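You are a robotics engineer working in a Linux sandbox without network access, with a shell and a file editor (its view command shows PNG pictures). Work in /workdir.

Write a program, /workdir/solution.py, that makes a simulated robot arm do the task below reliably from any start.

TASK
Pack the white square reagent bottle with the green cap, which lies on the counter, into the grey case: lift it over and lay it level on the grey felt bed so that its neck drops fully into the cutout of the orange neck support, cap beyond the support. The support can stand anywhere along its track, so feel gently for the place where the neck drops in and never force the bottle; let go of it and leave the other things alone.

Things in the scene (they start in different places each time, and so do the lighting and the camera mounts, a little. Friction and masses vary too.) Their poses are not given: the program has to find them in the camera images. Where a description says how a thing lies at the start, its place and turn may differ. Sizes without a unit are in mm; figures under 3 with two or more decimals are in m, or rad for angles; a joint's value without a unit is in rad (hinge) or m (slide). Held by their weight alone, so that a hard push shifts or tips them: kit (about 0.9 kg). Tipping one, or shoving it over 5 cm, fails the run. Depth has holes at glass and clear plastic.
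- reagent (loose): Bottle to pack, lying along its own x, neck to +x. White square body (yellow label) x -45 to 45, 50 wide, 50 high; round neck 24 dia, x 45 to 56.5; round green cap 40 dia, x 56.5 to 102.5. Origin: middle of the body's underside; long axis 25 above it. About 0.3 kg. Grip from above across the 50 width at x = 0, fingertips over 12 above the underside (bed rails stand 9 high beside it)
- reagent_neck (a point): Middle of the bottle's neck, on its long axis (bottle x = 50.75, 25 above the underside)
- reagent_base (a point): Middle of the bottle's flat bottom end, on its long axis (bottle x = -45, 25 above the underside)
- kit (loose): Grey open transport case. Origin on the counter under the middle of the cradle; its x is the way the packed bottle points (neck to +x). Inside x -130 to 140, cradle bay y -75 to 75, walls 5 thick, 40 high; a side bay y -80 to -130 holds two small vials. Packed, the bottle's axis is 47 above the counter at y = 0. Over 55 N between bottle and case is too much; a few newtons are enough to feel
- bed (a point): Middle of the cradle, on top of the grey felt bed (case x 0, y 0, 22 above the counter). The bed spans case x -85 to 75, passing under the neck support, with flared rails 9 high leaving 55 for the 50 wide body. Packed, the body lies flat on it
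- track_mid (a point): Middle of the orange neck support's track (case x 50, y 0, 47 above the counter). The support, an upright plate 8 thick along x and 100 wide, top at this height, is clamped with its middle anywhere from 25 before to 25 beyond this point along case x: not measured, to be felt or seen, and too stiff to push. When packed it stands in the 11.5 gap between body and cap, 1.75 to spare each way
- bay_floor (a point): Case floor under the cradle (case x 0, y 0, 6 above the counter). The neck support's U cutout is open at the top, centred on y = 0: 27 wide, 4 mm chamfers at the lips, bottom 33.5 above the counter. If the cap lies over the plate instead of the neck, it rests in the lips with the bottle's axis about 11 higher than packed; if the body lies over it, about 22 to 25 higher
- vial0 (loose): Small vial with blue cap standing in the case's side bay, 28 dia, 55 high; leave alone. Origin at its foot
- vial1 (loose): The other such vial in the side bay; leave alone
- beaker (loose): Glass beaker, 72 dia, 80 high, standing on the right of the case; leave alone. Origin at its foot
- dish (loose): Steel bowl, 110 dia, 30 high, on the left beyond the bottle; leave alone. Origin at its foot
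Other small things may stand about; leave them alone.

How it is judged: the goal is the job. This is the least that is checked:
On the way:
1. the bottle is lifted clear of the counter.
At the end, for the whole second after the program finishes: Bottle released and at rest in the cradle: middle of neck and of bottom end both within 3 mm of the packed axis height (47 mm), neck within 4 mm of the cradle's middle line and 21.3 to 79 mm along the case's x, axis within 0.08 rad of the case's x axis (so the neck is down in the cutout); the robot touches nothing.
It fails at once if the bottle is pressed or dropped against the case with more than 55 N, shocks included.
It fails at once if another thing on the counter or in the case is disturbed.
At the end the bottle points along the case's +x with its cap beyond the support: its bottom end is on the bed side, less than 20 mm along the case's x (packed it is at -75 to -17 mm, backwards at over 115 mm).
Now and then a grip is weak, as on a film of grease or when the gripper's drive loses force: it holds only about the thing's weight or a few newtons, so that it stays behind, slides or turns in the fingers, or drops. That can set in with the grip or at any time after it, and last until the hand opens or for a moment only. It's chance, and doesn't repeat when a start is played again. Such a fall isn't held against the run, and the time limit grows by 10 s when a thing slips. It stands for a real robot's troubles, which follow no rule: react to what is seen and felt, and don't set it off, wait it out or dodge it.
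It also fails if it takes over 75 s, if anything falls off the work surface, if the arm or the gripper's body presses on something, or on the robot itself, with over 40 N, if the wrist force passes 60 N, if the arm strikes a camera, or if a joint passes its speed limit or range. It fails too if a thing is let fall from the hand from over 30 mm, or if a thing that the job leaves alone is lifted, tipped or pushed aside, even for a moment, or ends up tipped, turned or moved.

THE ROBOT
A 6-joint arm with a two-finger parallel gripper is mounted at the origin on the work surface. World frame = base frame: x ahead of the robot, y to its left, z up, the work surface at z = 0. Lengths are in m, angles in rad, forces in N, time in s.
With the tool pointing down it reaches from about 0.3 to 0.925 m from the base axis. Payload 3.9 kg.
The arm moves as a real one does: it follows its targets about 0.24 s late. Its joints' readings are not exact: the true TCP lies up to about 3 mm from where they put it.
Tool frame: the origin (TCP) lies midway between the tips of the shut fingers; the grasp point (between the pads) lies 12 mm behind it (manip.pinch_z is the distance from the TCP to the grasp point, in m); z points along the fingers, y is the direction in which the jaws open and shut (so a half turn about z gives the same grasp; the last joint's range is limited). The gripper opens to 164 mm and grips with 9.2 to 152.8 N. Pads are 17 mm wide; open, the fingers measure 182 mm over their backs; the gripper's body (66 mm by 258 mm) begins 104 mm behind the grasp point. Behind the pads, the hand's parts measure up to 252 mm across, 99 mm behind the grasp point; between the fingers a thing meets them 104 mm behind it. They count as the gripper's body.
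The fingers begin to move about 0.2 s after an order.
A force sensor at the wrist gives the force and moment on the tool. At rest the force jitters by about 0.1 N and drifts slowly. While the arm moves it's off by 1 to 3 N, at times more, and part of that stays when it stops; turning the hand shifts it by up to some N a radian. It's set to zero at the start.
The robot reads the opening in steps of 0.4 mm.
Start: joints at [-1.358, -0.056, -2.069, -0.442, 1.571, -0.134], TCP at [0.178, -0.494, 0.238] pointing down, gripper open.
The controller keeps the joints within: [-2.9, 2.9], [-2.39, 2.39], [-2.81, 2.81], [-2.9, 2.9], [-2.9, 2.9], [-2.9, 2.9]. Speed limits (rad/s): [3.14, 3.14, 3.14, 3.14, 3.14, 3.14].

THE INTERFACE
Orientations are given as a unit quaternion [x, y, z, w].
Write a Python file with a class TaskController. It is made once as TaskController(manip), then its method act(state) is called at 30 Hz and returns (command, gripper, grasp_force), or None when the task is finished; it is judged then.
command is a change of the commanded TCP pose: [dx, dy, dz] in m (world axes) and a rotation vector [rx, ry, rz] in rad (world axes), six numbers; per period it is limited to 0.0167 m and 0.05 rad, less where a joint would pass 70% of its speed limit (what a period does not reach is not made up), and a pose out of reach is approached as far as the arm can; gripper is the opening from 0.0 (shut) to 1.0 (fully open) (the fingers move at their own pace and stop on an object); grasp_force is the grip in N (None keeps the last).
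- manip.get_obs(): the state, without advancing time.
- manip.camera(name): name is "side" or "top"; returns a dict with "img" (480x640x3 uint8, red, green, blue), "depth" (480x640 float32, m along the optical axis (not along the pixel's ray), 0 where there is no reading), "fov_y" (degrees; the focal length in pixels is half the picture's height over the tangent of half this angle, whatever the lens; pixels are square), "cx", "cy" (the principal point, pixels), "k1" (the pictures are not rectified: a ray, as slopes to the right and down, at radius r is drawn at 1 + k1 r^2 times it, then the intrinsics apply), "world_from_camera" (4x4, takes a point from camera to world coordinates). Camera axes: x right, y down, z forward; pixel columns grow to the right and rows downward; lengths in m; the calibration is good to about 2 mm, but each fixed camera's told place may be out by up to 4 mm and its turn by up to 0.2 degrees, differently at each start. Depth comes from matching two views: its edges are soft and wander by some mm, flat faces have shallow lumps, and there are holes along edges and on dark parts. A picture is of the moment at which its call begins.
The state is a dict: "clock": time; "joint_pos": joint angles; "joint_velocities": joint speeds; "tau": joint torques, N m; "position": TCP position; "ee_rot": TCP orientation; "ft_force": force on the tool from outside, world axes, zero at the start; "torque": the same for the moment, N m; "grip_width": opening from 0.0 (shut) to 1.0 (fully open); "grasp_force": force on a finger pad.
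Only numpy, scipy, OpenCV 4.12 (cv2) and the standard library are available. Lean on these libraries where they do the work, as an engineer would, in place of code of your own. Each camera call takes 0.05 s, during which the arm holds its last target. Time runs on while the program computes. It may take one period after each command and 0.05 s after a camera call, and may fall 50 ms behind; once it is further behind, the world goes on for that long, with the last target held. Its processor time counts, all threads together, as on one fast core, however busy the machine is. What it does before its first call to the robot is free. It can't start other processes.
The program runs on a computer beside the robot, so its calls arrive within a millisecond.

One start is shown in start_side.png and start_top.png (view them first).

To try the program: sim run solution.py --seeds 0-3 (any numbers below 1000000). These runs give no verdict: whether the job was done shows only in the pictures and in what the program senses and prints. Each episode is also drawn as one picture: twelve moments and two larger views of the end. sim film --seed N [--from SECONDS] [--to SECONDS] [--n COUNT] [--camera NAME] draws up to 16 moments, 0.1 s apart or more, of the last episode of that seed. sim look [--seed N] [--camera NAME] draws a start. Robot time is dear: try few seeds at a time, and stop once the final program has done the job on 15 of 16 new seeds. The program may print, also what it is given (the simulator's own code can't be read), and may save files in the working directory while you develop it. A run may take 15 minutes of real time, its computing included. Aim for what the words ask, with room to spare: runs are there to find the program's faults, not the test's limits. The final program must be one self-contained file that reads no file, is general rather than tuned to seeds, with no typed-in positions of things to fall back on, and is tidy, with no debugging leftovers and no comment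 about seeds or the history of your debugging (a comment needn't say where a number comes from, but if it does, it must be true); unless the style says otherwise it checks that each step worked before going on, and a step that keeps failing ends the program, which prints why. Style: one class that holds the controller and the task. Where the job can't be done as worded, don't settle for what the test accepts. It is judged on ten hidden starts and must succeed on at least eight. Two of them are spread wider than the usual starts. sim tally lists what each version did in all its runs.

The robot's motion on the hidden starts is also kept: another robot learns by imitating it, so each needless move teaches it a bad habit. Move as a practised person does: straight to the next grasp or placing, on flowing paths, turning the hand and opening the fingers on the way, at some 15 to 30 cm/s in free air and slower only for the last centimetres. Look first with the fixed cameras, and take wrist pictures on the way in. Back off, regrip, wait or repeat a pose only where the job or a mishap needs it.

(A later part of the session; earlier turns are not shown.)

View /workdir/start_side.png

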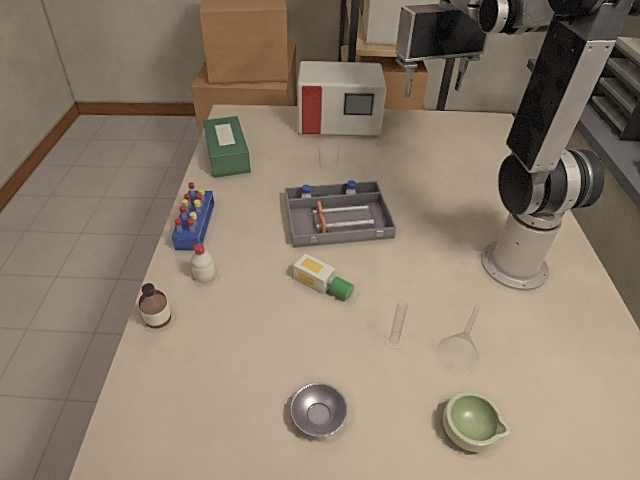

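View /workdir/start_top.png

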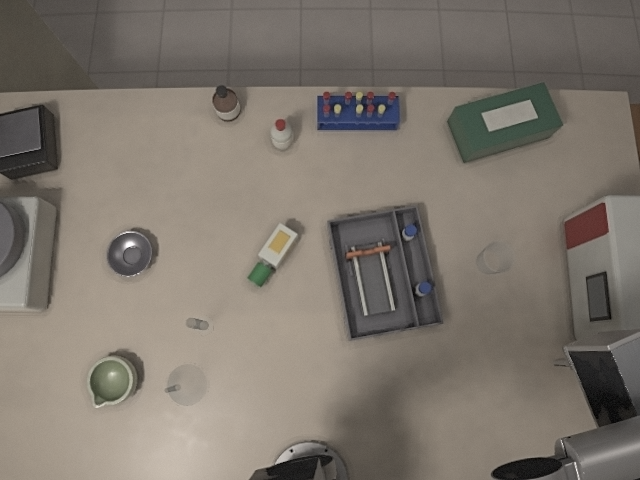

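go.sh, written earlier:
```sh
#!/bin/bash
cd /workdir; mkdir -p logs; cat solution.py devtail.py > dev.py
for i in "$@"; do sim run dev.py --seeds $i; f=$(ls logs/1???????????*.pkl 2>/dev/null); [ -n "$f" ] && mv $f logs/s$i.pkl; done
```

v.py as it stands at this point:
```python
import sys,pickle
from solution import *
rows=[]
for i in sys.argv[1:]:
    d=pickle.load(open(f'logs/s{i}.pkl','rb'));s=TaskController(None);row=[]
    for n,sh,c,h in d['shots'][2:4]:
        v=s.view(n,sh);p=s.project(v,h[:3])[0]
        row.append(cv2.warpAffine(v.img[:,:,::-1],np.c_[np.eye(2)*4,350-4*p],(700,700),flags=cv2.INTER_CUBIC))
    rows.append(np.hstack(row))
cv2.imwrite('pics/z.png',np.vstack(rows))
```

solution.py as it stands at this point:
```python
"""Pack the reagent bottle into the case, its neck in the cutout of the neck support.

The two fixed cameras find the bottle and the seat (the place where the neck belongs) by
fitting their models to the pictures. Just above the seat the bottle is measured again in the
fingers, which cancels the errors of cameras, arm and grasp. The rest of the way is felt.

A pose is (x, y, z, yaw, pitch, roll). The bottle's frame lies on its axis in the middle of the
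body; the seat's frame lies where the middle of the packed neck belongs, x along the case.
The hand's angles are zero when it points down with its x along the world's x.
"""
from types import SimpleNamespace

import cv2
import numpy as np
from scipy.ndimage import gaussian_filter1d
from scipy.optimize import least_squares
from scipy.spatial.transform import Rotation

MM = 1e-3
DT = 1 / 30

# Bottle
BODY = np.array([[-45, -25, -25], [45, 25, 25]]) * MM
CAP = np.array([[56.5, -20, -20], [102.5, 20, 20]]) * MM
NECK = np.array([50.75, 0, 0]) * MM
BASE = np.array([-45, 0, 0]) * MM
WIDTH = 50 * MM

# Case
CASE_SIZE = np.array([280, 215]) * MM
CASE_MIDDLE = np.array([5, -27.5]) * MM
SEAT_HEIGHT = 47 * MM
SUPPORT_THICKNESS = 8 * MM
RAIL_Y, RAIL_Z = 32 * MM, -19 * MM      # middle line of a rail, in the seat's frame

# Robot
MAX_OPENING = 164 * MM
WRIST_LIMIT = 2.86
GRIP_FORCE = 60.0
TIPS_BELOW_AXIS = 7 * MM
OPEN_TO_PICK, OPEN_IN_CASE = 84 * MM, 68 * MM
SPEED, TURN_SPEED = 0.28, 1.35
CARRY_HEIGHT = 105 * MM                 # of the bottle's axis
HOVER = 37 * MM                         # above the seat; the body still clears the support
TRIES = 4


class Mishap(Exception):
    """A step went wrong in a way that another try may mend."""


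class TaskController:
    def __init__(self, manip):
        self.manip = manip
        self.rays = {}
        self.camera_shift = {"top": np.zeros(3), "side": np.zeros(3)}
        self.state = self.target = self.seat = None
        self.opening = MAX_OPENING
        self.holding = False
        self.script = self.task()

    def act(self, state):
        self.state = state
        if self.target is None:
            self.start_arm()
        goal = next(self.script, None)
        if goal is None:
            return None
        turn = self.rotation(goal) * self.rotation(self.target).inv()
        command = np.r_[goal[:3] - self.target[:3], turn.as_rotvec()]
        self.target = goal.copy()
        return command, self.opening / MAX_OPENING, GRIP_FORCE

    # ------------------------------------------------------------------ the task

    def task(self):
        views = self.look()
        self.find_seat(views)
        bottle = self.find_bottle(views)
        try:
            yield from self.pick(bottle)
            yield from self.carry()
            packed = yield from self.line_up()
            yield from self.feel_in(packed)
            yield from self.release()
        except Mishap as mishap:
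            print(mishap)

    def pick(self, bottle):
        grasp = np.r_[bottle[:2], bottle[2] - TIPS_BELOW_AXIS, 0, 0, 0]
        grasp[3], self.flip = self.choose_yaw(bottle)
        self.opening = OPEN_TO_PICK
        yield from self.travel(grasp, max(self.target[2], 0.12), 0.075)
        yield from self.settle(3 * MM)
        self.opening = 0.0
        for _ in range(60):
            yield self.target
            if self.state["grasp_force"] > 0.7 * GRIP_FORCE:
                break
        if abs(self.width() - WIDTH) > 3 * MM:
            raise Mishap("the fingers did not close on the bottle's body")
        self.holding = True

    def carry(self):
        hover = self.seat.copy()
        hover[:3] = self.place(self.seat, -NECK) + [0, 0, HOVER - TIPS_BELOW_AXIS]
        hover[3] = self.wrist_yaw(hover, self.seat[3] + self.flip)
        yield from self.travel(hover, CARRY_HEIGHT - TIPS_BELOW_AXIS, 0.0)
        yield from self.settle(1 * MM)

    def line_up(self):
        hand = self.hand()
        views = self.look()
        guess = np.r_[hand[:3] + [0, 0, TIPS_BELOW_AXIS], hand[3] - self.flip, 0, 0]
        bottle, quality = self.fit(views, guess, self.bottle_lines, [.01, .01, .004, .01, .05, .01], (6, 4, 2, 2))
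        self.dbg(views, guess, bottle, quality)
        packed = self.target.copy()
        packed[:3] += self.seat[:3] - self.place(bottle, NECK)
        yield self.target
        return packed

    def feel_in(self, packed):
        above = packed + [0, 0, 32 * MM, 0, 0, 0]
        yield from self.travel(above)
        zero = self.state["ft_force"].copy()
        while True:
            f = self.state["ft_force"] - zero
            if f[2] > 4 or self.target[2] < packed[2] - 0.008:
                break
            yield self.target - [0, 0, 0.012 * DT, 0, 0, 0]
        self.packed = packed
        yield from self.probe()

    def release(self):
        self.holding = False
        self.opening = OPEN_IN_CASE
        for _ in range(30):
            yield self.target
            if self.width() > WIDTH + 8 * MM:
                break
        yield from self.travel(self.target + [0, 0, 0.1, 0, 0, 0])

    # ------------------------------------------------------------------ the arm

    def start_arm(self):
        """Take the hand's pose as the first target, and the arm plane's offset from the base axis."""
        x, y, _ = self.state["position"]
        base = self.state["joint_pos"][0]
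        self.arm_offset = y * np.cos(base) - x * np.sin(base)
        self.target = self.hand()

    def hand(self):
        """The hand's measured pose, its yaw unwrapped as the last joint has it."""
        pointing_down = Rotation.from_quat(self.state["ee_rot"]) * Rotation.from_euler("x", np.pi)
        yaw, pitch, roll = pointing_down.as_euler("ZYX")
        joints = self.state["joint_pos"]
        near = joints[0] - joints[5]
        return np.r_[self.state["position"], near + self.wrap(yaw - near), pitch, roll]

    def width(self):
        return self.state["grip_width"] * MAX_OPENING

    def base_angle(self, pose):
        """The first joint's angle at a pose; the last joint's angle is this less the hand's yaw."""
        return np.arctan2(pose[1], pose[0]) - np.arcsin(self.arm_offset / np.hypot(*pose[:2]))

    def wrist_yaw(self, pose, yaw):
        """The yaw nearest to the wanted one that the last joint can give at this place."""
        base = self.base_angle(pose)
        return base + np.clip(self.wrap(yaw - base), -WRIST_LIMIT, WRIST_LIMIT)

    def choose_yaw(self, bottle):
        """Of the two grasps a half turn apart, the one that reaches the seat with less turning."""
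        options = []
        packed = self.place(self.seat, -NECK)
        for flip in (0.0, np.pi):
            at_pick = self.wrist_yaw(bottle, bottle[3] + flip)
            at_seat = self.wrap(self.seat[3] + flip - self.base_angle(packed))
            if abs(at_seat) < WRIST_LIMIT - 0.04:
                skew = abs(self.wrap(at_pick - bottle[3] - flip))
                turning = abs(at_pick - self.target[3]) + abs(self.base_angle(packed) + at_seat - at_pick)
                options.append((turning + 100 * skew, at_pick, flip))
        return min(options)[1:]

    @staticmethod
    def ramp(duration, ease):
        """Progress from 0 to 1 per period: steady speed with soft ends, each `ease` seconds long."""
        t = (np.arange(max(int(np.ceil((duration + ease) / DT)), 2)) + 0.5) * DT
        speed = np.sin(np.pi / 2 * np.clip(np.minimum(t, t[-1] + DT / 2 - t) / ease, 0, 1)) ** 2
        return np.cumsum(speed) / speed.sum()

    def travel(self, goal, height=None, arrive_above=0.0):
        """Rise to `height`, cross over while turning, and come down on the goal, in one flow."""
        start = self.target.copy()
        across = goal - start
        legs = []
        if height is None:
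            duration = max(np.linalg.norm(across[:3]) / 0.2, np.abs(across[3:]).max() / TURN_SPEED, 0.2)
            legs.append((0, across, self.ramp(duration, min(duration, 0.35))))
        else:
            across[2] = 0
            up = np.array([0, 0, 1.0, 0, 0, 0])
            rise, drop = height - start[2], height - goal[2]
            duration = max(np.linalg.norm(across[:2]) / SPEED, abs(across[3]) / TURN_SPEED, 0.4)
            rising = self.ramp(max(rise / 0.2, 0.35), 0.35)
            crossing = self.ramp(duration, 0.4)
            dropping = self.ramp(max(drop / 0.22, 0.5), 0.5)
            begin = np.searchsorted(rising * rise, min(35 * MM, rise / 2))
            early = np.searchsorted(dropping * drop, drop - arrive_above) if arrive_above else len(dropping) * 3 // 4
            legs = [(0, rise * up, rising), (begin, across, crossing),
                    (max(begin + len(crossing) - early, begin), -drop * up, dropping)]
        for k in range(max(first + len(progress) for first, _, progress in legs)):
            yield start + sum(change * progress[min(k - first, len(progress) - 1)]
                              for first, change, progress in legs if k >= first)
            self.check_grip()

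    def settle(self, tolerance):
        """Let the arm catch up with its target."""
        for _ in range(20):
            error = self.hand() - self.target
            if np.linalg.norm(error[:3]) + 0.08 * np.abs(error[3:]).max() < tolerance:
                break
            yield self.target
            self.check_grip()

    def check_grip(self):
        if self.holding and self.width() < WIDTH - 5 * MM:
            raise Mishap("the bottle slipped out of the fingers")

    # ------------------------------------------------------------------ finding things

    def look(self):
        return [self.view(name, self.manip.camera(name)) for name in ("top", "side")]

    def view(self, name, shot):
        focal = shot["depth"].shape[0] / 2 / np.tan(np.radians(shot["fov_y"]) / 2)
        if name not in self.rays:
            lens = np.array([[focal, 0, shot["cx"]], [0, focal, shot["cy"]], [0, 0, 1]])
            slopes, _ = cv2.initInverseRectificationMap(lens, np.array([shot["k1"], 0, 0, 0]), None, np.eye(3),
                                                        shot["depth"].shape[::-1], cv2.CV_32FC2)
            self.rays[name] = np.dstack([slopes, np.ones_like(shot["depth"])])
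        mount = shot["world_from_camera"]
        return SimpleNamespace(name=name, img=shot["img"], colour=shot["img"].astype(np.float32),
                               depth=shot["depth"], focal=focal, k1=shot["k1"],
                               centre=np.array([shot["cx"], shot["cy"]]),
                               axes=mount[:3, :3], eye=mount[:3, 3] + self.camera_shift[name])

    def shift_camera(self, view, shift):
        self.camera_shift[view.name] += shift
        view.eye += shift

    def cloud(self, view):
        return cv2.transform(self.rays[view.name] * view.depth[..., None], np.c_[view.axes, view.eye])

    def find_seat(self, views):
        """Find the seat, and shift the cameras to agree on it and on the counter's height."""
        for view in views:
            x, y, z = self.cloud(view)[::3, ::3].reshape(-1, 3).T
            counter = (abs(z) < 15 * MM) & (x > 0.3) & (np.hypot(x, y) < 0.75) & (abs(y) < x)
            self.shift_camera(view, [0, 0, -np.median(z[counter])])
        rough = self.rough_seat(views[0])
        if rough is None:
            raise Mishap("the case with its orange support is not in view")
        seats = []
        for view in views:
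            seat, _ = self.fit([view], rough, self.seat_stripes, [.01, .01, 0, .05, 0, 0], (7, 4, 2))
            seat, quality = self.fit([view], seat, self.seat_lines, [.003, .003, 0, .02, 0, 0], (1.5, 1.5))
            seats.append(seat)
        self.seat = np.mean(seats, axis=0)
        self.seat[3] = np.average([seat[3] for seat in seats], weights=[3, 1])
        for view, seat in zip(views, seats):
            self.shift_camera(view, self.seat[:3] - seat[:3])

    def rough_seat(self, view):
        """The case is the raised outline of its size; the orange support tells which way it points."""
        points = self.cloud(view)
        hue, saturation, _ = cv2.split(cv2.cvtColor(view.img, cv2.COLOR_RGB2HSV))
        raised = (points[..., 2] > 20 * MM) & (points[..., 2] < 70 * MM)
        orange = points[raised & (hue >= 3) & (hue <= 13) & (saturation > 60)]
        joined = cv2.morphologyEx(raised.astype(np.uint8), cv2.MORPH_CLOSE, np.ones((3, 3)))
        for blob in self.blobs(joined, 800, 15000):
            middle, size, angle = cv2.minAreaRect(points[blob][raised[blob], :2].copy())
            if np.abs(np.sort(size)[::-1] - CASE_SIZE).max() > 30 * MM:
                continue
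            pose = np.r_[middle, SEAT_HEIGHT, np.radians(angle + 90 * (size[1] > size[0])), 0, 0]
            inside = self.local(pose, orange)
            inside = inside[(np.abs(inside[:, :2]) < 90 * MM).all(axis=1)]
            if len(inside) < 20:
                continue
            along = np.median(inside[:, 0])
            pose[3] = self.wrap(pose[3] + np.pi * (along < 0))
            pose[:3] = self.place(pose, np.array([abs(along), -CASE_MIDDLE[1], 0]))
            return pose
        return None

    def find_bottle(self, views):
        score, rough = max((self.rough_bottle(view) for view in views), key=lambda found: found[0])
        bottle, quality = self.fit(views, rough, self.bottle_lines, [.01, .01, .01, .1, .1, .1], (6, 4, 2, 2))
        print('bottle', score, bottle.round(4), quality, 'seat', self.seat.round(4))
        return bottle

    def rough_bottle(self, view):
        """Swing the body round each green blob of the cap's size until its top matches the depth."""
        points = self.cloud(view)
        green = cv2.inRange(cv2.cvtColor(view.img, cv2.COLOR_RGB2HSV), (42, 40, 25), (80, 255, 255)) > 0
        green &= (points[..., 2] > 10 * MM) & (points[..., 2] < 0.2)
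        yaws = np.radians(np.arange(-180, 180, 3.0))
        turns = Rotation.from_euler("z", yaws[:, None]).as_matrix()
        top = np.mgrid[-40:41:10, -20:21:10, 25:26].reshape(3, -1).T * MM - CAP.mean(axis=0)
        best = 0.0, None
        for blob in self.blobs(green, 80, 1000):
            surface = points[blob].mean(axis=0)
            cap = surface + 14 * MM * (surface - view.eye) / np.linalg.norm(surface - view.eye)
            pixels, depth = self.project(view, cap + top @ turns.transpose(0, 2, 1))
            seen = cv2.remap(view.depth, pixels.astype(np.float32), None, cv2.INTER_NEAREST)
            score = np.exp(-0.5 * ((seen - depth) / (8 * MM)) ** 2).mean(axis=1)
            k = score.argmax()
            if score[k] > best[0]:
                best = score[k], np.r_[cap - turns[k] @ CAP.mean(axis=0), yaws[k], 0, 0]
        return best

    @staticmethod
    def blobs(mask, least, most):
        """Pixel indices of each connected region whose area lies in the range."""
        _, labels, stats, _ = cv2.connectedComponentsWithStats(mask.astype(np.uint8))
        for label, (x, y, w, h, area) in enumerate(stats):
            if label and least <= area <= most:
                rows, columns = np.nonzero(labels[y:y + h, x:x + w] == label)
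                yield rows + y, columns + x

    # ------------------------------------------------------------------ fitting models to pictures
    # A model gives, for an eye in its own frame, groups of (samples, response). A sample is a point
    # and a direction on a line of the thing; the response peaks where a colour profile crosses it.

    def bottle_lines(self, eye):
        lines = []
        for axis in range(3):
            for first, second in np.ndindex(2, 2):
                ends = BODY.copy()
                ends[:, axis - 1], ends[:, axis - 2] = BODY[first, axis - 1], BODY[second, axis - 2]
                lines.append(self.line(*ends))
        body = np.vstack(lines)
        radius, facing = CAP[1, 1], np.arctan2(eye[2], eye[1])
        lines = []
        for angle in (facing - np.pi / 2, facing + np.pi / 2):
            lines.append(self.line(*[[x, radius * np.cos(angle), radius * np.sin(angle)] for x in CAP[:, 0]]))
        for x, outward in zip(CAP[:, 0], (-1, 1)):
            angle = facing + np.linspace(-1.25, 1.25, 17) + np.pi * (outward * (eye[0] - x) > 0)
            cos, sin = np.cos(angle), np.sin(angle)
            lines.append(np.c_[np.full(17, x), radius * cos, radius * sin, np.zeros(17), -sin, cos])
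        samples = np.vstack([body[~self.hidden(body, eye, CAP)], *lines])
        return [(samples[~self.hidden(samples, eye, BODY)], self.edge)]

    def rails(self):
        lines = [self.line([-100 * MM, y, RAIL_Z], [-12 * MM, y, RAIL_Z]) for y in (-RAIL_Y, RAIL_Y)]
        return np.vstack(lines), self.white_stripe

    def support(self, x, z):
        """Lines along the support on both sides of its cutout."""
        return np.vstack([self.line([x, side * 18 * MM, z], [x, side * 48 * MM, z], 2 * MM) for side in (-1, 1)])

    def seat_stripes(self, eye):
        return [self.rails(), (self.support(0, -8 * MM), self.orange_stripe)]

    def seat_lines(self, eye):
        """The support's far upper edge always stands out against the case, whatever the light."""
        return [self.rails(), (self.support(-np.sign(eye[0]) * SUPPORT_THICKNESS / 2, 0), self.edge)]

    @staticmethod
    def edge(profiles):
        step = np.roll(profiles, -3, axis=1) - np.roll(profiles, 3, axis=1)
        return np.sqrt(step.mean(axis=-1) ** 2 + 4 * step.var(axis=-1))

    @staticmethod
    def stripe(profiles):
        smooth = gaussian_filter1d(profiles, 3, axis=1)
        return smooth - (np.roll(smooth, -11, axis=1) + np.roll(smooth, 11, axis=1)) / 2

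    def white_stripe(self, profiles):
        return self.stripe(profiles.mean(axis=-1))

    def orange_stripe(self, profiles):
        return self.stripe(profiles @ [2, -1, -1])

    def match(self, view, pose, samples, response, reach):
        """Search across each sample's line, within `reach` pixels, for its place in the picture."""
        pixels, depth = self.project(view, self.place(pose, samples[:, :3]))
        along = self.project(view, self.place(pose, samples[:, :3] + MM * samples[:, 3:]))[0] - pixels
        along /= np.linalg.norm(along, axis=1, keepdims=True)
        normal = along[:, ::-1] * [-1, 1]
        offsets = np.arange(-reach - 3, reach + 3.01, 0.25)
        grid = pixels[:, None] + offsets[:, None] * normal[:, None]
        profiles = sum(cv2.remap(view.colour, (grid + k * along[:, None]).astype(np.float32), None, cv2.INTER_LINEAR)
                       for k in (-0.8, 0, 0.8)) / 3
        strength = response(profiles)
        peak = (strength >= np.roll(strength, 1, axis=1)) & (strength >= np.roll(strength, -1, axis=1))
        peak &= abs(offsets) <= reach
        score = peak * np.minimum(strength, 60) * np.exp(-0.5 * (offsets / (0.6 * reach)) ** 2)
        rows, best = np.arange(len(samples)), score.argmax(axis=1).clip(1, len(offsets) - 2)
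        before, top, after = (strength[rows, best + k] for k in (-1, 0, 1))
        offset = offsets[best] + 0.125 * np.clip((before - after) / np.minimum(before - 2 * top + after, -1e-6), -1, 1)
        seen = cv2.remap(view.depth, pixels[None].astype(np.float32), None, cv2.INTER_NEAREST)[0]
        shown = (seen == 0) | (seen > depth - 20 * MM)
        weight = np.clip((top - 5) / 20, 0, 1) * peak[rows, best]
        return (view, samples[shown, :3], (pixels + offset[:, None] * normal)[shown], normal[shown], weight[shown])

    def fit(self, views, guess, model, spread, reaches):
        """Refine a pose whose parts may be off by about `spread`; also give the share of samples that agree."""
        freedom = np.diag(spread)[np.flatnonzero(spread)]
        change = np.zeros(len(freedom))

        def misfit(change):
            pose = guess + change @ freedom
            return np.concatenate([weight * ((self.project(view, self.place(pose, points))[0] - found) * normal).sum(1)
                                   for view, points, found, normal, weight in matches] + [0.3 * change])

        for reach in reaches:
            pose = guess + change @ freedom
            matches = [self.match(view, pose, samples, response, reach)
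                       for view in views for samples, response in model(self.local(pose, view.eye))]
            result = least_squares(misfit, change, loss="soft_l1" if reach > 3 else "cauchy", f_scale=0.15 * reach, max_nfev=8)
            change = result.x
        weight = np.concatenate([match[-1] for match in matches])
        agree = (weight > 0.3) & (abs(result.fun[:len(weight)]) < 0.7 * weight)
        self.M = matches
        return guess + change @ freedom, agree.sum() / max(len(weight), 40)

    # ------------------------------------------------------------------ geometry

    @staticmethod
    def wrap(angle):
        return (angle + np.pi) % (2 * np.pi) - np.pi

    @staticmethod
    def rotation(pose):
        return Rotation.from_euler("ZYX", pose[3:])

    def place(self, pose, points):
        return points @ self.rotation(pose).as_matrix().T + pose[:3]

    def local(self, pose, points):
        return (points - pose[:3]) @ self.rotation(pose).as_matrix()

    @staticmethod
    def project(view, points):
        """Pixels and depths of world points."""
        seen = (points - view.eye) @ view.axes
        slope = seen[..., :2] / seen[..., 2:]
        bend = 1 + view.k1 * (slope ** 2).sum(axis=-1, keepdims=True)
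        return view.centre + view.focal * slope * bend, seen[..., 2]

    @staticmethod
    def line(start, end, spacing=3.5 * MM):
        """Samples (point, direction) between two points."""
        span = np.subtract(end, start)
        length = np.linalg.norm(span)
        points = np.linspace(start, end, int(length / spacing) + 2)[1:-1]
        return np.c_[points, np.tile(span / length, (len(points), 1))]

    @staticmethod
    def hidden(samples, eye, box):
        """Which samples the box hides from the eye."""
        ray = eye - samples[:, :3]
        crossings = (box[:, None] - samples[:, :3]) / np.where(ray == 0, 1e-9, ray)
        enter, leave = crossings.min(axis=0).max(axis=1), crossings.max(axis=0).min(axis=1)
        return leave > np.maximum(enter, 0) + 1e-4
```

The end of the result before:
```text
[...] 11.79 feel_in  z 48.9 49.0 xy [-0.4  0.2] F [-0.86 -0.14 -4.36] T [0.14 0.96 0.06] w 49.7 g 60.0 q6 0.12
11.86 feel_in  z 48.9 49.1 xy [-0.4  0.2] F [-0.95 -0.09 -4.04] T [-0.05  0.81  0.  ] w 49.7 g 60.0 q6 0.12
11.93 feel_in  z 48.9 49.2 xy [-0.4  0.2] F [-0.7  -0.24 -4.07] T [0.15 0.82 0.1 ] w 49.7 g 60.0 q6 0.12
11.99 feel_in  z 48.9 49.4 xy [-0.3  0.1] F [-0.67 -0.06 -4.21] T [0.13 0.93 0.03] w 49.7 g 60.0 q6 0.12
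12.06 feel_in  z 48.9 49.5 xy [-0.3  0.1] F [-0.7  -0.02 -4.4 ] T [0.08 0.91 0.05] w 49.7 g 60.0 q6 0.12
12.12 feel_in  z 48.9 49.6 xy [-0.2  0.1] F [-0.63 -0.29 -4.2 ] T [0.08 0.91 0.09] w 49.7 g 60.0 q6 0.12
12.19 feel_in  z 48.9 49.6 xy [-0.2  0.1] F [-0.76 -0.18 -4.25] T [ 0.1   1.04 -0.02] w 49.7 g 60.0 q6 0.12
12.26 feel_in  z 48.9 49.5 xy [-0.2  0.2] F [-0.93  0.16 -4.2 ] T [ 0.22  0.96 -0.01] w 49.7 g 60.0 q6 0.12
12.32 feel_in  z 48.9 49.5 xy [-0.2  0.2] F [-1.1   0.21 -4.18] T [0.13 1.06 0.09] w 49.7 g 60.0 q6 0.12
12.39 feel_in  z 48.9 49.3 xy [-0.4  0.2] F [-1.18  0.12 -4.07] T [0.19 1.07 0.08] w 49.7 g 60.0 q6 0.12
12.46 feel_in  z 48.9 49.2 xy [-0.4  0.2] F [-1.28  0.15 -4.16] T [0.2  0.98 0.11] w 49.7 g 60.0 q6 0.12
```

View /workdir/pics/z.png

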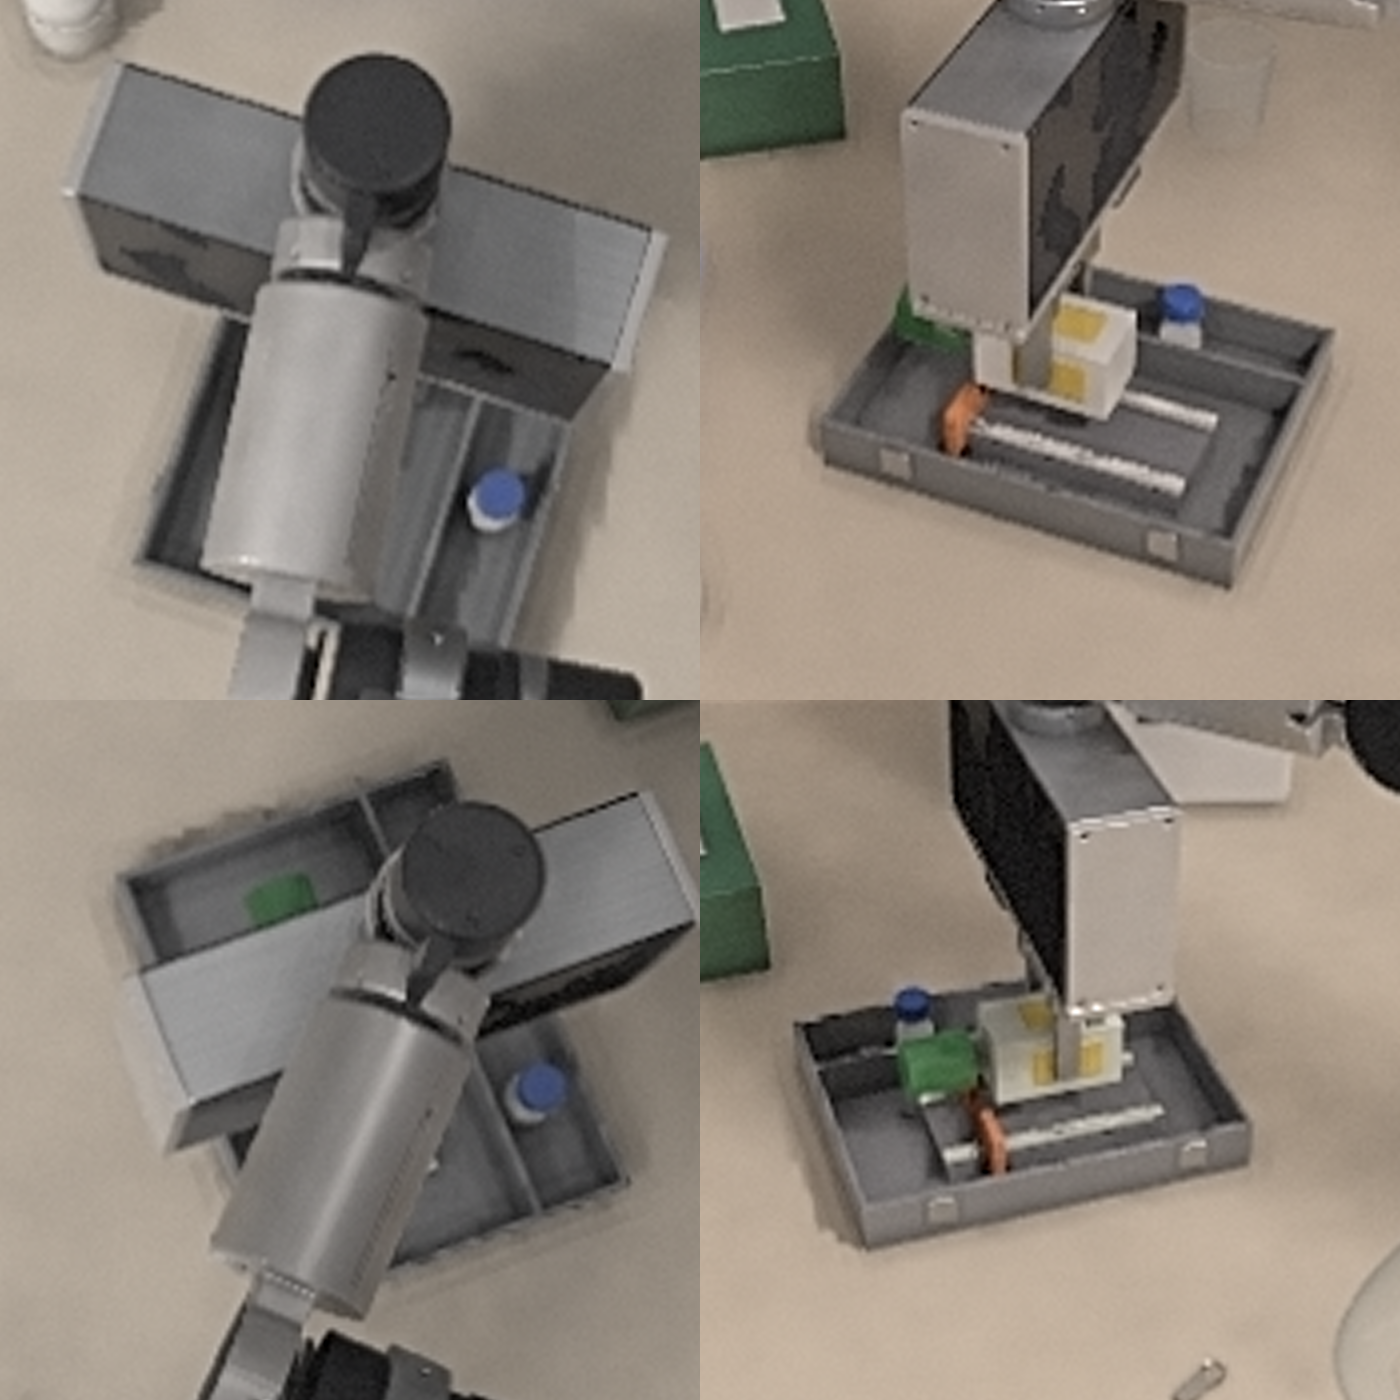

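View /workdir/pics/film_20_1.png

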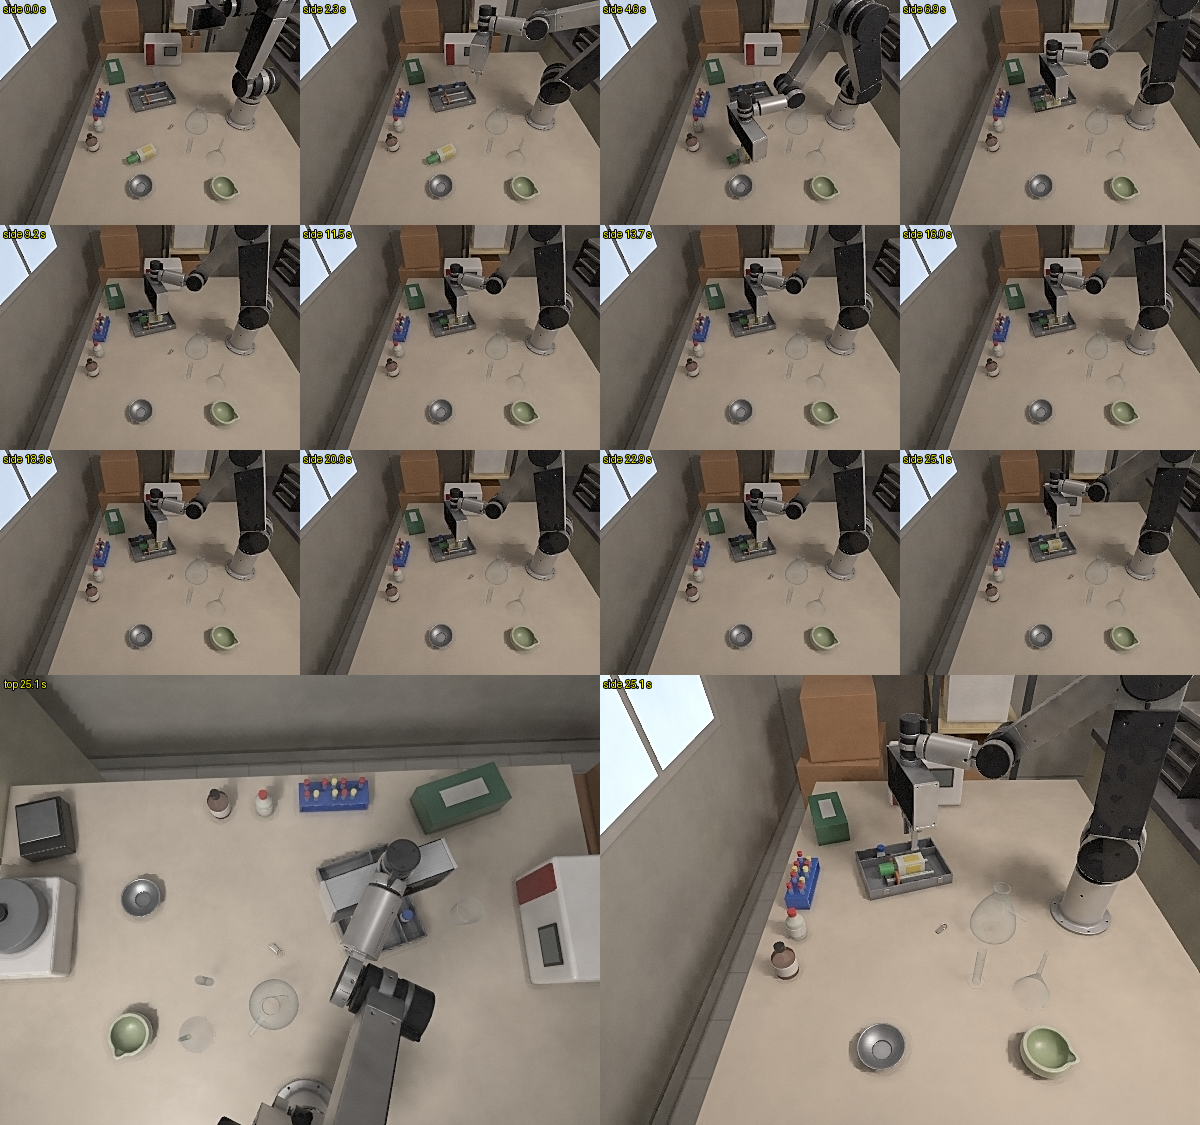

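```bash
cd /workdir; python3 - <<'E'
s=open('solution.py').read()
a=s.index("    def line_up(self):");b=s.index("    def release(self):")
s=s[:a]+'''    def line_up(self):
        hand = self.hand()
        views = self.look("side")
        guess = np.r_[hand[:3] + [0, 0, self.lift], hand[3] - self.flip, 0, 0]
        bottle, quality = self.fit(views, guess, self.bottle_lines, [.01, .01, 0, 0, .05, 0], (6, 4, 2, 2))
        self.dbg(views, guess, bottle, quality)
        packed = self.target.copy()
        packed[:3] = hand[:3] + self.seat[:3] - self.place(bottle, NECK)
        yield self.target
        return packed

    def feel_in(self, packed):
        yield from self.travel(packed + 32 * MM * UP)
        zero = self.state["ft_force"].copy()
        axes = self.rotation(self.seat).as_matrix()
        for _ in range(12):
            while True:
                force = (self.state["ft_force"] - zero) @ axes
                height = self.state["position"][2] - packed[2]
                if np.linalg.norm(force) > 2:
                    break
                if height < -7 * MM:
                    raise Mishap("no bed")
                yield self.target - 0.012 * DT * UP
                self.check_grip()
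            rest = self.target.copy()
            rest[2] = self.state["position"][2]
            for _ in range(2):
                yield rest
                force += (self.state["ft_force"] - zero) @ axes
            print('touch', round(height * 1e3, 1), force / 3, self.state['clock'])
            if abs(force[1]) > 0.35 * force[2]:
                step = [0, np.sign(force[1]) * 2 * MM, 0]
            elif height > 17 * MM:
                step = [-2.5 * MM, 0, MM]
            elif height > 6 * MM:
                step = [2.5 * MM, 0, MM]
            else:
                return
            yield from self.travel(rest + np.r_[axes @ step, 0, 0, 0])
        raise Mishap("the neck did not drop in")

'''+s[b:]
s=s.replace("DT = 1 / 30\n","DT = 1 / 30\nUP = np.array([0, 0, 1.0, 0, 0, 0])\n")
s=s.replace('''    def look(self):
        return [self.view(name, self.manip.camera(name)) for name in ("top", "side")]''','''    def look(self, *names):
        return [self.view(name, self.manip.camera(name)) for name in names]''').replace("self.look()",'self.look("top", "side")')
s=s.replace("        self.holding = True\n","        self.holding = True\n        self.lift = 0.025 - self.hand()[2]\n")
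s=s.replace("settle(3 * MM)","settle(12 * MM)").replace("settle(1 * MM)","settle(3 * MM)").replace("GRIP_FORCE = 60","GRIP_FORCE = 80")
s=s.replace("            yield from self.release()\n","            yield from self.release()\n            self.look('top', 'side')\n")
open('solution.py','w').write(s)
s=open('devtail.py').read()
s=s[:s.index("    def probe")]+'''    def feel_in(s,packed):
        if PROBE:
            c=packed+.008*UP
            yield from s.travel(packed+.032*UP)
            zero=s.state['ft_force'].copy()
            while s.target[2]>c[2] and np.linalg.norm(s.state['ft_force']-zero)<2: yield s.target-.015*DT*UP
            c=s.target.copy(); R=s.rotation(s.seat).as_matrix()
            for _ in range(8): yield s.target
            for ax in(0,1):
                res=[]
                for sg in(1,-1):
                    d=np.r_[R[:,ax]*sg,0,0,0]; z=s.state['ft_force'].copy()
                    for k in range(90):
                        yield s.target+d*.004*DT
                        if (s.state['ft_force']-z)@d[:3]<-1.5: break
                    res.append((s.hand()-packed)[:3]@R[:,ax]*1e3)
                    yield c
                    for _ in range(12): yield s.target
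                print('play',ax,np.array(res),'centre %.2f'%np.mean(res),'h %.1f'%((s.hand()-packed)[2]*1e3))
        yield from super().feel_in(packed)
PROBE=True
'''
open('devtail.py','w').write(s)
E
./go.sh 0 1 2 3 5 8 2>&1 | grep -v -e drawn -e '^1 run' -e printed
```

```text
seed 0: ran (21.43 s, 0.12 s of it while the program computed)
  peaks (forces smoothed over 0.04 s; joint_speed as a share of its limit): {'wrist_N': 9.05, 'joint_speed': 0.3}
    bottle 0.9152877157571003 [ 0.53  0.31  0.02 -0.9   0.01 -0.  ] 0.8092909535452323 seat [ 0.6  -0.07  0.05 -0.34  0.    0.  ]
    inhand [-0.81  1.71  0.    0.   -3.46  0.  ] 0.7792207792207793 [154] clock 7.2833
    play 0 [ 1.45 -2.08] centre -0.31 h 8.3
    play 1 [ 3.25 -5.11] centre -0.93 h 8.3
    touch 0.4 [-2.58 -0.11  8.76] 18.8667
seed 1: ran (21.07 s, 0.12 s of it while the program computed)
  peaks (forces smoothed over 0.04 s; joint_speed as a share of its limit): {'wrist_N': 10.31, 'joint_speed': 0.24}
    bottle 0.929666251251206 [ 0.56  0.26  0.02  0.51 -0.01  0.04] 0.8423645320197044 seat [ 0.56 -0.16  0.05  0.31  0.    0.  ]
    inhand [-0.71  4.79  0.    0.   -4.    0.  ] 0.7936507936507936 [189] clock 7.4167
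    play 0 [ 2.37 -0.41] centre 0.98 h 8.4
    play 1 [ 3.29 -4.03] centre -0.37 h 8.0
    touch 0.4 [-3.23  2.25 12.54] 18.5
seed 2: ran (21.27 s, 0.12 s of it while the program computed)
  peaks (forces smoothed over 0.04 s; joint_speed as a share of its limit): {'wrist_N': 11.44, 'joint_speed': 0.24}
    bottle 0.9451402854377855 [ 0.54  0.28  0.03  0.89  0.   -0.  ] 0.8726287262872628 seat [ 0.55 -0.15  0.05 -0.29  0.    0.  ]
    inhand [-0.45  3.68  0.    0.   -3.69  0.  ] 0.926829268292683 [164] clock 7.3917
    play 0 [ 1.18 -2.21] centre -0.52 h 8.3
    play 1 [ 2.99 -4.79] centre -0.90 h 8.1
    touch 0.6 [-3.42  0.18 11.45] 18.7083
seed 3: ran (20.42 s, 0.11 s of it while the program computed)
  peaks (forces smoothed over 0.04 s; joint_speed as a share of its limit): {'wrist_N': 9.44, 'joint_speed': 0.31}
    bottle 0.9249369563137573 [0.64 0.14 0.03 0.99 0.01 0.  ] 0.8675 seat [ 0.49 -0.09  0.05  0.06  0.    0.  ]
    inhand [-0.28  1.48  0.    0.    0.84  0.  ] 0.8611111111111112 [180] clock 6.7083
    play 0 [ 1.71 -1.54] centre 0.08 h 8.3
    play 1 [ 3.92 -3.34] centre 0.29 h 7.9
    touch 0.9 [-2.26  0.67  8.98] 17.8583
seed 5: ran (20.47 s, 0.19 s of it while the program computed)
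  peaks (forces smoothed over 0.04 s; joint_speed as a share of its limit): {'wrist_N': 15.25, 'joint_speed': 0.57}
    bottle 0.9033090414631679 [ 0.51  0.25  0.03 -1.33  0.01 -0.02] 0.726161369193154 seat [ 0.54 -0.02  0.05 -0.15  0.    0.  ]
    inhand [-1.1   1.04  0.    0.   -8.92  0.  ] 0.7935483870967742 [155] clock 6.725
    play 0 [ 1.16 -2.28] centre -0.56 h 8.2
    play 1 [ 2.05 -5.29] centre -1.62 h 8.3
    touch 0.9 [-3.32 -1.05  9.75] 17.9083
seed 8: ran (20.12 s, 0.13 s of it while the program computed)
  peaks (forces smoothed over 0.04 s; joint_speed as a share of its limit): {'wrist_N': 15.32, 'joint_speed': 0.42}
    bottle 0.8602837312296352 [ 0.45  0.12  0.02 -0.56  0.01  0.02] 0.7673860911270983 seat [ 0.58 -0.12  0.05  0.2   0.    0.  ]
    inhand [ -2.66  -1.17   0.     0.   -11.06   0.  ] 0.7374301675977654 [179] clock 6.1667
    play 0 [ 1.79 -1.5 ] centre 0.15 h 8.4
    play 1 [ 5.37 -2.71] centre 1.33 h 8.0
    touch 0.4 [-3.92  0.87 14.37] 17.55
```

```bash
cd /workdir; sed -i 's/PROBE=True/PROBE=False/' devtail.py
cat > pk.py <<'E'
import sys,pickle,numpy as np,itertools
for i in sys.argv[1:]:
    d=pickle.load(open(f'logs/s{i}.pkl','rb'));o=''
    for ph,g in itertools.groupby(d['log'],key=lambda l:l[3]):
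        g=[l[0] for l in g];o+=' %s@%.1f F%.1f v%.2f q6 %.2f w%.1f|'%(ph,g[0]['clock'],max(np.linalg.norm(s['ft_force']) for s in g),max(abs(s['joint_velocities']).max() for s in g),max(abs(s['joint_pos'][5]) for s in g),g[-1]['grip_width']*164)
    print(i,o)
E
python3 pk.py 0 1 2 3 5 8; ./go.sh 4 6 7 9 12 15 2>&1 | grep -v -e drawn -e '^1 run' -e printed;  python3 pk.py 4 6 7 9 12 15
```

```text
0  pick@0.0 F3.9 v0.77 q6 1.32 w50.9| carry@4.9 F7.4 v0.94 q6 1.32 w49.7| line_up@7.3 F4.4 v0.04 q6 0.12 w49.7| feel_in@7.4 F6.8 v0.25 q6 0.12 w49.7| release@18.9 F10.8 v0.60 q6 0.11 w68.0| task@20.0 F1.6 v0.38 q6 0.11 w68.0|
1  pick@0.0 F4.1 v0.75 q6 0.22 w50.9| carry@4.8 F5.8 v0.52 q6 0.78 w49.7| line_up@7.4 F3.3 v0.05 q6 0.78 w49.7| feel_in@7.5 F9.7 v0.26 q6 0.80 w49.7| release@18.5 F13.2 v0.62 q6 0.79 w68.0| task@19.7 F2.0 v0.39 q6 0.79 w68.0|
2  pick@0.0 F2.9 v0.76 q6 0.52 w50.9| carry@4.8 F6.5 v0.54 q6 0.52 w49.7| line_up@7.4 F3.7 v0.04 q6 0.11 w49.7| feel_in@7.5 F7.8 v0.28 q6 0.13 w49.7| release@18.7 F12.3 v0.66 q6 0.12 w68.0| task@19.9 F1.3 v0.41 q6 0.12 w68.0|
3  pick@0.0 F3.5 v0.97 q6 2.26 w50.9| carry@4.5 F7.1 v0.54 q6 2.72 w49.7| line_up@6.7 F4.3 v0.06 q6 2.72 w49.7| feel_in@6.8 F5.6 v0.36 q6 2.73 w49.7| release@17.9 F11.3 v0.84 q6 2.72 w68.0| task@19.0 F1.5 v0.51 q6 2.72 w68.0|
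5  pick@0.0 F4.2 v0.80 q6 1.66 w50.9| carry@4.7 F7.0 v1.80 q6 1.66 w49.7| line_up@6.7 F3.6 v0.08 q6 0.00 w49.7| feel_in@6.8 F8.6 v0.31 q6 0.03 w49.7| release@17.9 F16.7 v0.73 q6 0.01 w68.0| task@19.1 F0.8 v0.45 q6 0.01 w68.0|
8  pick@0.0 F2.8 v0.95 q6 0.66 w50.9| carry@4.2 F7.1 v1.31 q6 0.66 w49.7| line_up@6.2 F3.7 v0.06 q6 0.56 w49.7| feel_in@6.2 F12.0 v0.26 q6 0.57 w49.7| release@17.6 F16.4 v0.63 q6 0.56 w68.0| task@18.7 F1.8 v0.39 q6 0.56 w68.0|
seed 4: ran (18.12 s, 0.17 s of it while the program computed)
  peaks (forces smoothed over 0.04 s; joint_speed as a share of its limit): {'wrist_N': 6.17, 'joint_speed': 0.39}
    bottle 0.8908868283495575 [ 0.58  0.19  0.02 -3.01  0.   -0.01] 0.6879795396419437 seat [ 0.62 -0.09  0.05 -0.3   0.    0.  ]
    inhand [   0.33    0.89    0.      0.   -151.43    0.  ] 0.6744186046511628 [129] clock 8.575
    touch 27.0 [-0.34  1.18  3.  ] 9.7917
    touch 26.5 [0.76 1.16 3.23] 10.2583
    touch 24.5 [-0.12  1.48  2.73] 11.1917
    touch 22.9 [0.08 1.83 2.46] 12.0583
    touch 22.2 [0.71 1.   1.  ] 12.525
    touch 21.0 [-0.81 -1.68  2.64] 13.3583
    touch 21.0 [ 0.66 -1.15  1.05] 13.825
    touch 21.0 [0.31 2.89 1.03] 14.2917
    touch 21.2 [0.76 2.02 0.82] 14.7583
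    touch 21.3 [-0.03 -2.24  0.51] 15.225
    touch 21.6 [-0.73 -2.11  1.38] 15.6917
    touch 21.5 [-0.78  1.88  2.28] 16.425
    the neck did not drop in
seed 6: ran (12.82 s, 0.13 s of it while the program computed)
  peaks (forces smoothed over 0.04 s; joint_speed as a share of its limit): {'wrist_N': 9.93, 'joint_speed': 0.24}
    bottle 0.9449158068204423 [ 0.54  0.27  0.02  0.32 -0.01  0.  ] 0.7834549878345499 seat [ 0.62 -0.03  0.05 -0.08  0.    0.  ]
    inhand [ -1.72   2.63   0.     0.   -28.77   0.  ] 0.8079470198675497 [151] clock 6.9333
    touch 1.6 [-3.88 -0.41  9.66] 10.25
seed 7: ran (12.45 s, 0.17 s of it while the program computed)
  peaks (forces smoothed over 0.04 s; joint_speed as a share of its limit): {'wrist_N': 13.59, 'joint_speed': 0.44}
    bottle 0.9192766823148749 [ 0.55  0.15  0.02 -0.96  0.01 -0.04] 0.7754569190600522 seat [ 0.49 -0.08  0.05 -0.19  0.    0.  ]
    inhand [ 1.75  1.77  0.    0.   -6.45  0.  ] 0.8963414634146342 [164] clock 6.5
    touch 0.9 [-3.81  0.78 13.18] 9.8833
seed 9: ran (14.12 s, 0.13 s of it while the program computed)
  peaks (forces smoothed over 0.04 s; joint_speed as a share of its limit): {'wrist_N': 10.24, 'joint_speed': 0.52}
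    bottle 0.9090898515608306 [ 0.58  0.14  0.03 -2.24  0.    0.07] 0.800498753117207 seat [ 0.56 -0.15  0.05  0.2   0.    0.  ]
    inhand [6.83 4.33 0.   0.   9.02 0.  ] 0.8709677419354839 [186] clock 7.3667
    touch 5.7 [-0.44 -0.68  1.24] 10.35
    touch 0.0 [-2.64  1.24 10.96] 11.55
seed 12: ran (13.49 s, 0.14 s of it while the program computed)
  peaks (forces smoothed over 0.04 s; joint_speed as a share of its limit): {'wrist_N': 9.08, 'joint_speed': 0.52}
    bottle 0.9059039222316966 [ 0.64  0.13  0.03 -2.57 -0.01 -0.01] 0.6952141057934509 seat [ 0.62 -0.2   0.05 -0.22  0.    0.  ]
    inhand [0.27 4.59 0.   0.   8.93 0.  ] 0.6390532544378699 [169] clock 7.4417
    touch -0.1 [-3.68  0.72 10.66] 10.925
seed 15: ran (18.34 s, 0.12 s of it while the program computed)
  peaks (forces smoothed over 0.04 s; joint_speed as a share of its limit): {'wrist_N': 5.42, 'joint_speed': 0.56}
    bottle 0.9276607223782146 [ 0.54  0.2   0.02 -2.76 -0.   -0.04] 0.821078431372549 seat [ 0.54 -0.17  0.05 -0.31  0.    0.  ]
    inhand [ -5.7    6.37   0.     0.   -93.16   0.  ] 0.7065868263473054 [167] clock 7.425
    touch 29.7 [-2.18  0.05  4.51] 8.4417
    touch 29.5 [-1.58  0.01  3.5 ] 9.275
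    touch 20.7 [-1.13  1.39  2.33] 10.8083
    touch 12.6 [ 0.61 -1.52  3.24] 12.2083
    touch 12.2 [-0.81  2.19  1.22] 12.8417
    touch 12.3 [-0.19  1.28  0.96] 13.3083
    touch 12.3 [-0.32 -2.4   0.73] 13.775
    touch 12.3 [-1.39 -1.41  0.77] 14.2417
    touch 12.3 [-1.77  2.38  0.81] 14.7083
    touch 12.5 [-0.65  2.    1.  ] 15.175
    touch 12.7 [-1.75 -1.73  2.05] 15.8417
    touch 11.9 [-3.19 -0.68  2.88] 16.6417
    the neck did not drop in
4  pick@0.0 F4.3 v0.97 q6 2.86 w55.7| carry@5.0 F9.5 v1.19 q6 2.86 w50.9| line_up@8.6 F4.5 v0.05 q6 0.03 w50.9| feel_in@8.7 F4.3 v0.12 q6 0.05 w50.9| task@16.8 F3.1 v0.02 q6 0.05 w50.9|
6  pick@0.0 F3.7 v0.76 q6 0.19 w50.9| carry@4.8 F6.7 v0.49 q6 0.08 w49.7| line_up@6.9 F3.4 v0.04 q6 0.08 w49.7| feel_in@7.0 F6.7 v0.07 q6 0.08 w49.7| release@10.2 F14.1 v0.58 q6 0.08 w68.0| task@11.4 F1.8 v0.37 q6 0.08 w68.0|
7  pick@0.0 F3.1 v0.72 q6 1.10 w50.9| carry@4.5 F6.5 v1.39 q6 1.10 w49.7| line_up@6.5 F3.5 v0.07 q6 0.12 w49.7| feel_in@6.6 F10.3 v0.09 q6 0.13 w49.7| release@9.9 F16.7 v0.86 q6 0.13 w68.0| task@11.1 F1.7 v0.52 q6 0.13 w68.0|
9  pick@0.0 F3.0 v1.04 q6 2.35 w50.9| carry@4.5 F5.9 v1.65 q6 2.35 w49.7| line_up@7.4 F4.0 v0.07 q6 0.63 w49.7| feel_in@7.5 F8.7 v0.06 q6 0.66 w49.7| release@11.6 F12.7 v0.65 q6 0.66 w68.0| task@12.7 F0.3 v0.40 q6 0.66 w68.0|
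12  pick@0.0 F4.2 v1.12 q6 2.67 w50.9| carry@4.6 F6.4 v1.64 q6 2.67 w49.7| line_up@7.4 F3.5 v0.07 q6 0.20 w49.7| feel_in@7.5 F7.7 v0.05 q6 0.22 w49.7| release@10.9 F11.4 v0.54 q6 0.22 w68.0| task@12.1 F1.6 v0.34 q6 0.22 w68.0|
15  pick@0.0 F6.6 v1.21 q6 2.86 w50.9| carry@4.6 F6.0 v1.74 q6 2.86 w50.1| line_up@7.4 F3.6 v0.08 q6 0.13 w50.1| feel_in@7.5 F4.1 v0.13 q6 0.14 w50.1| task@17.0 F2.5 v0.03 q6 0.14 w50.1|
```

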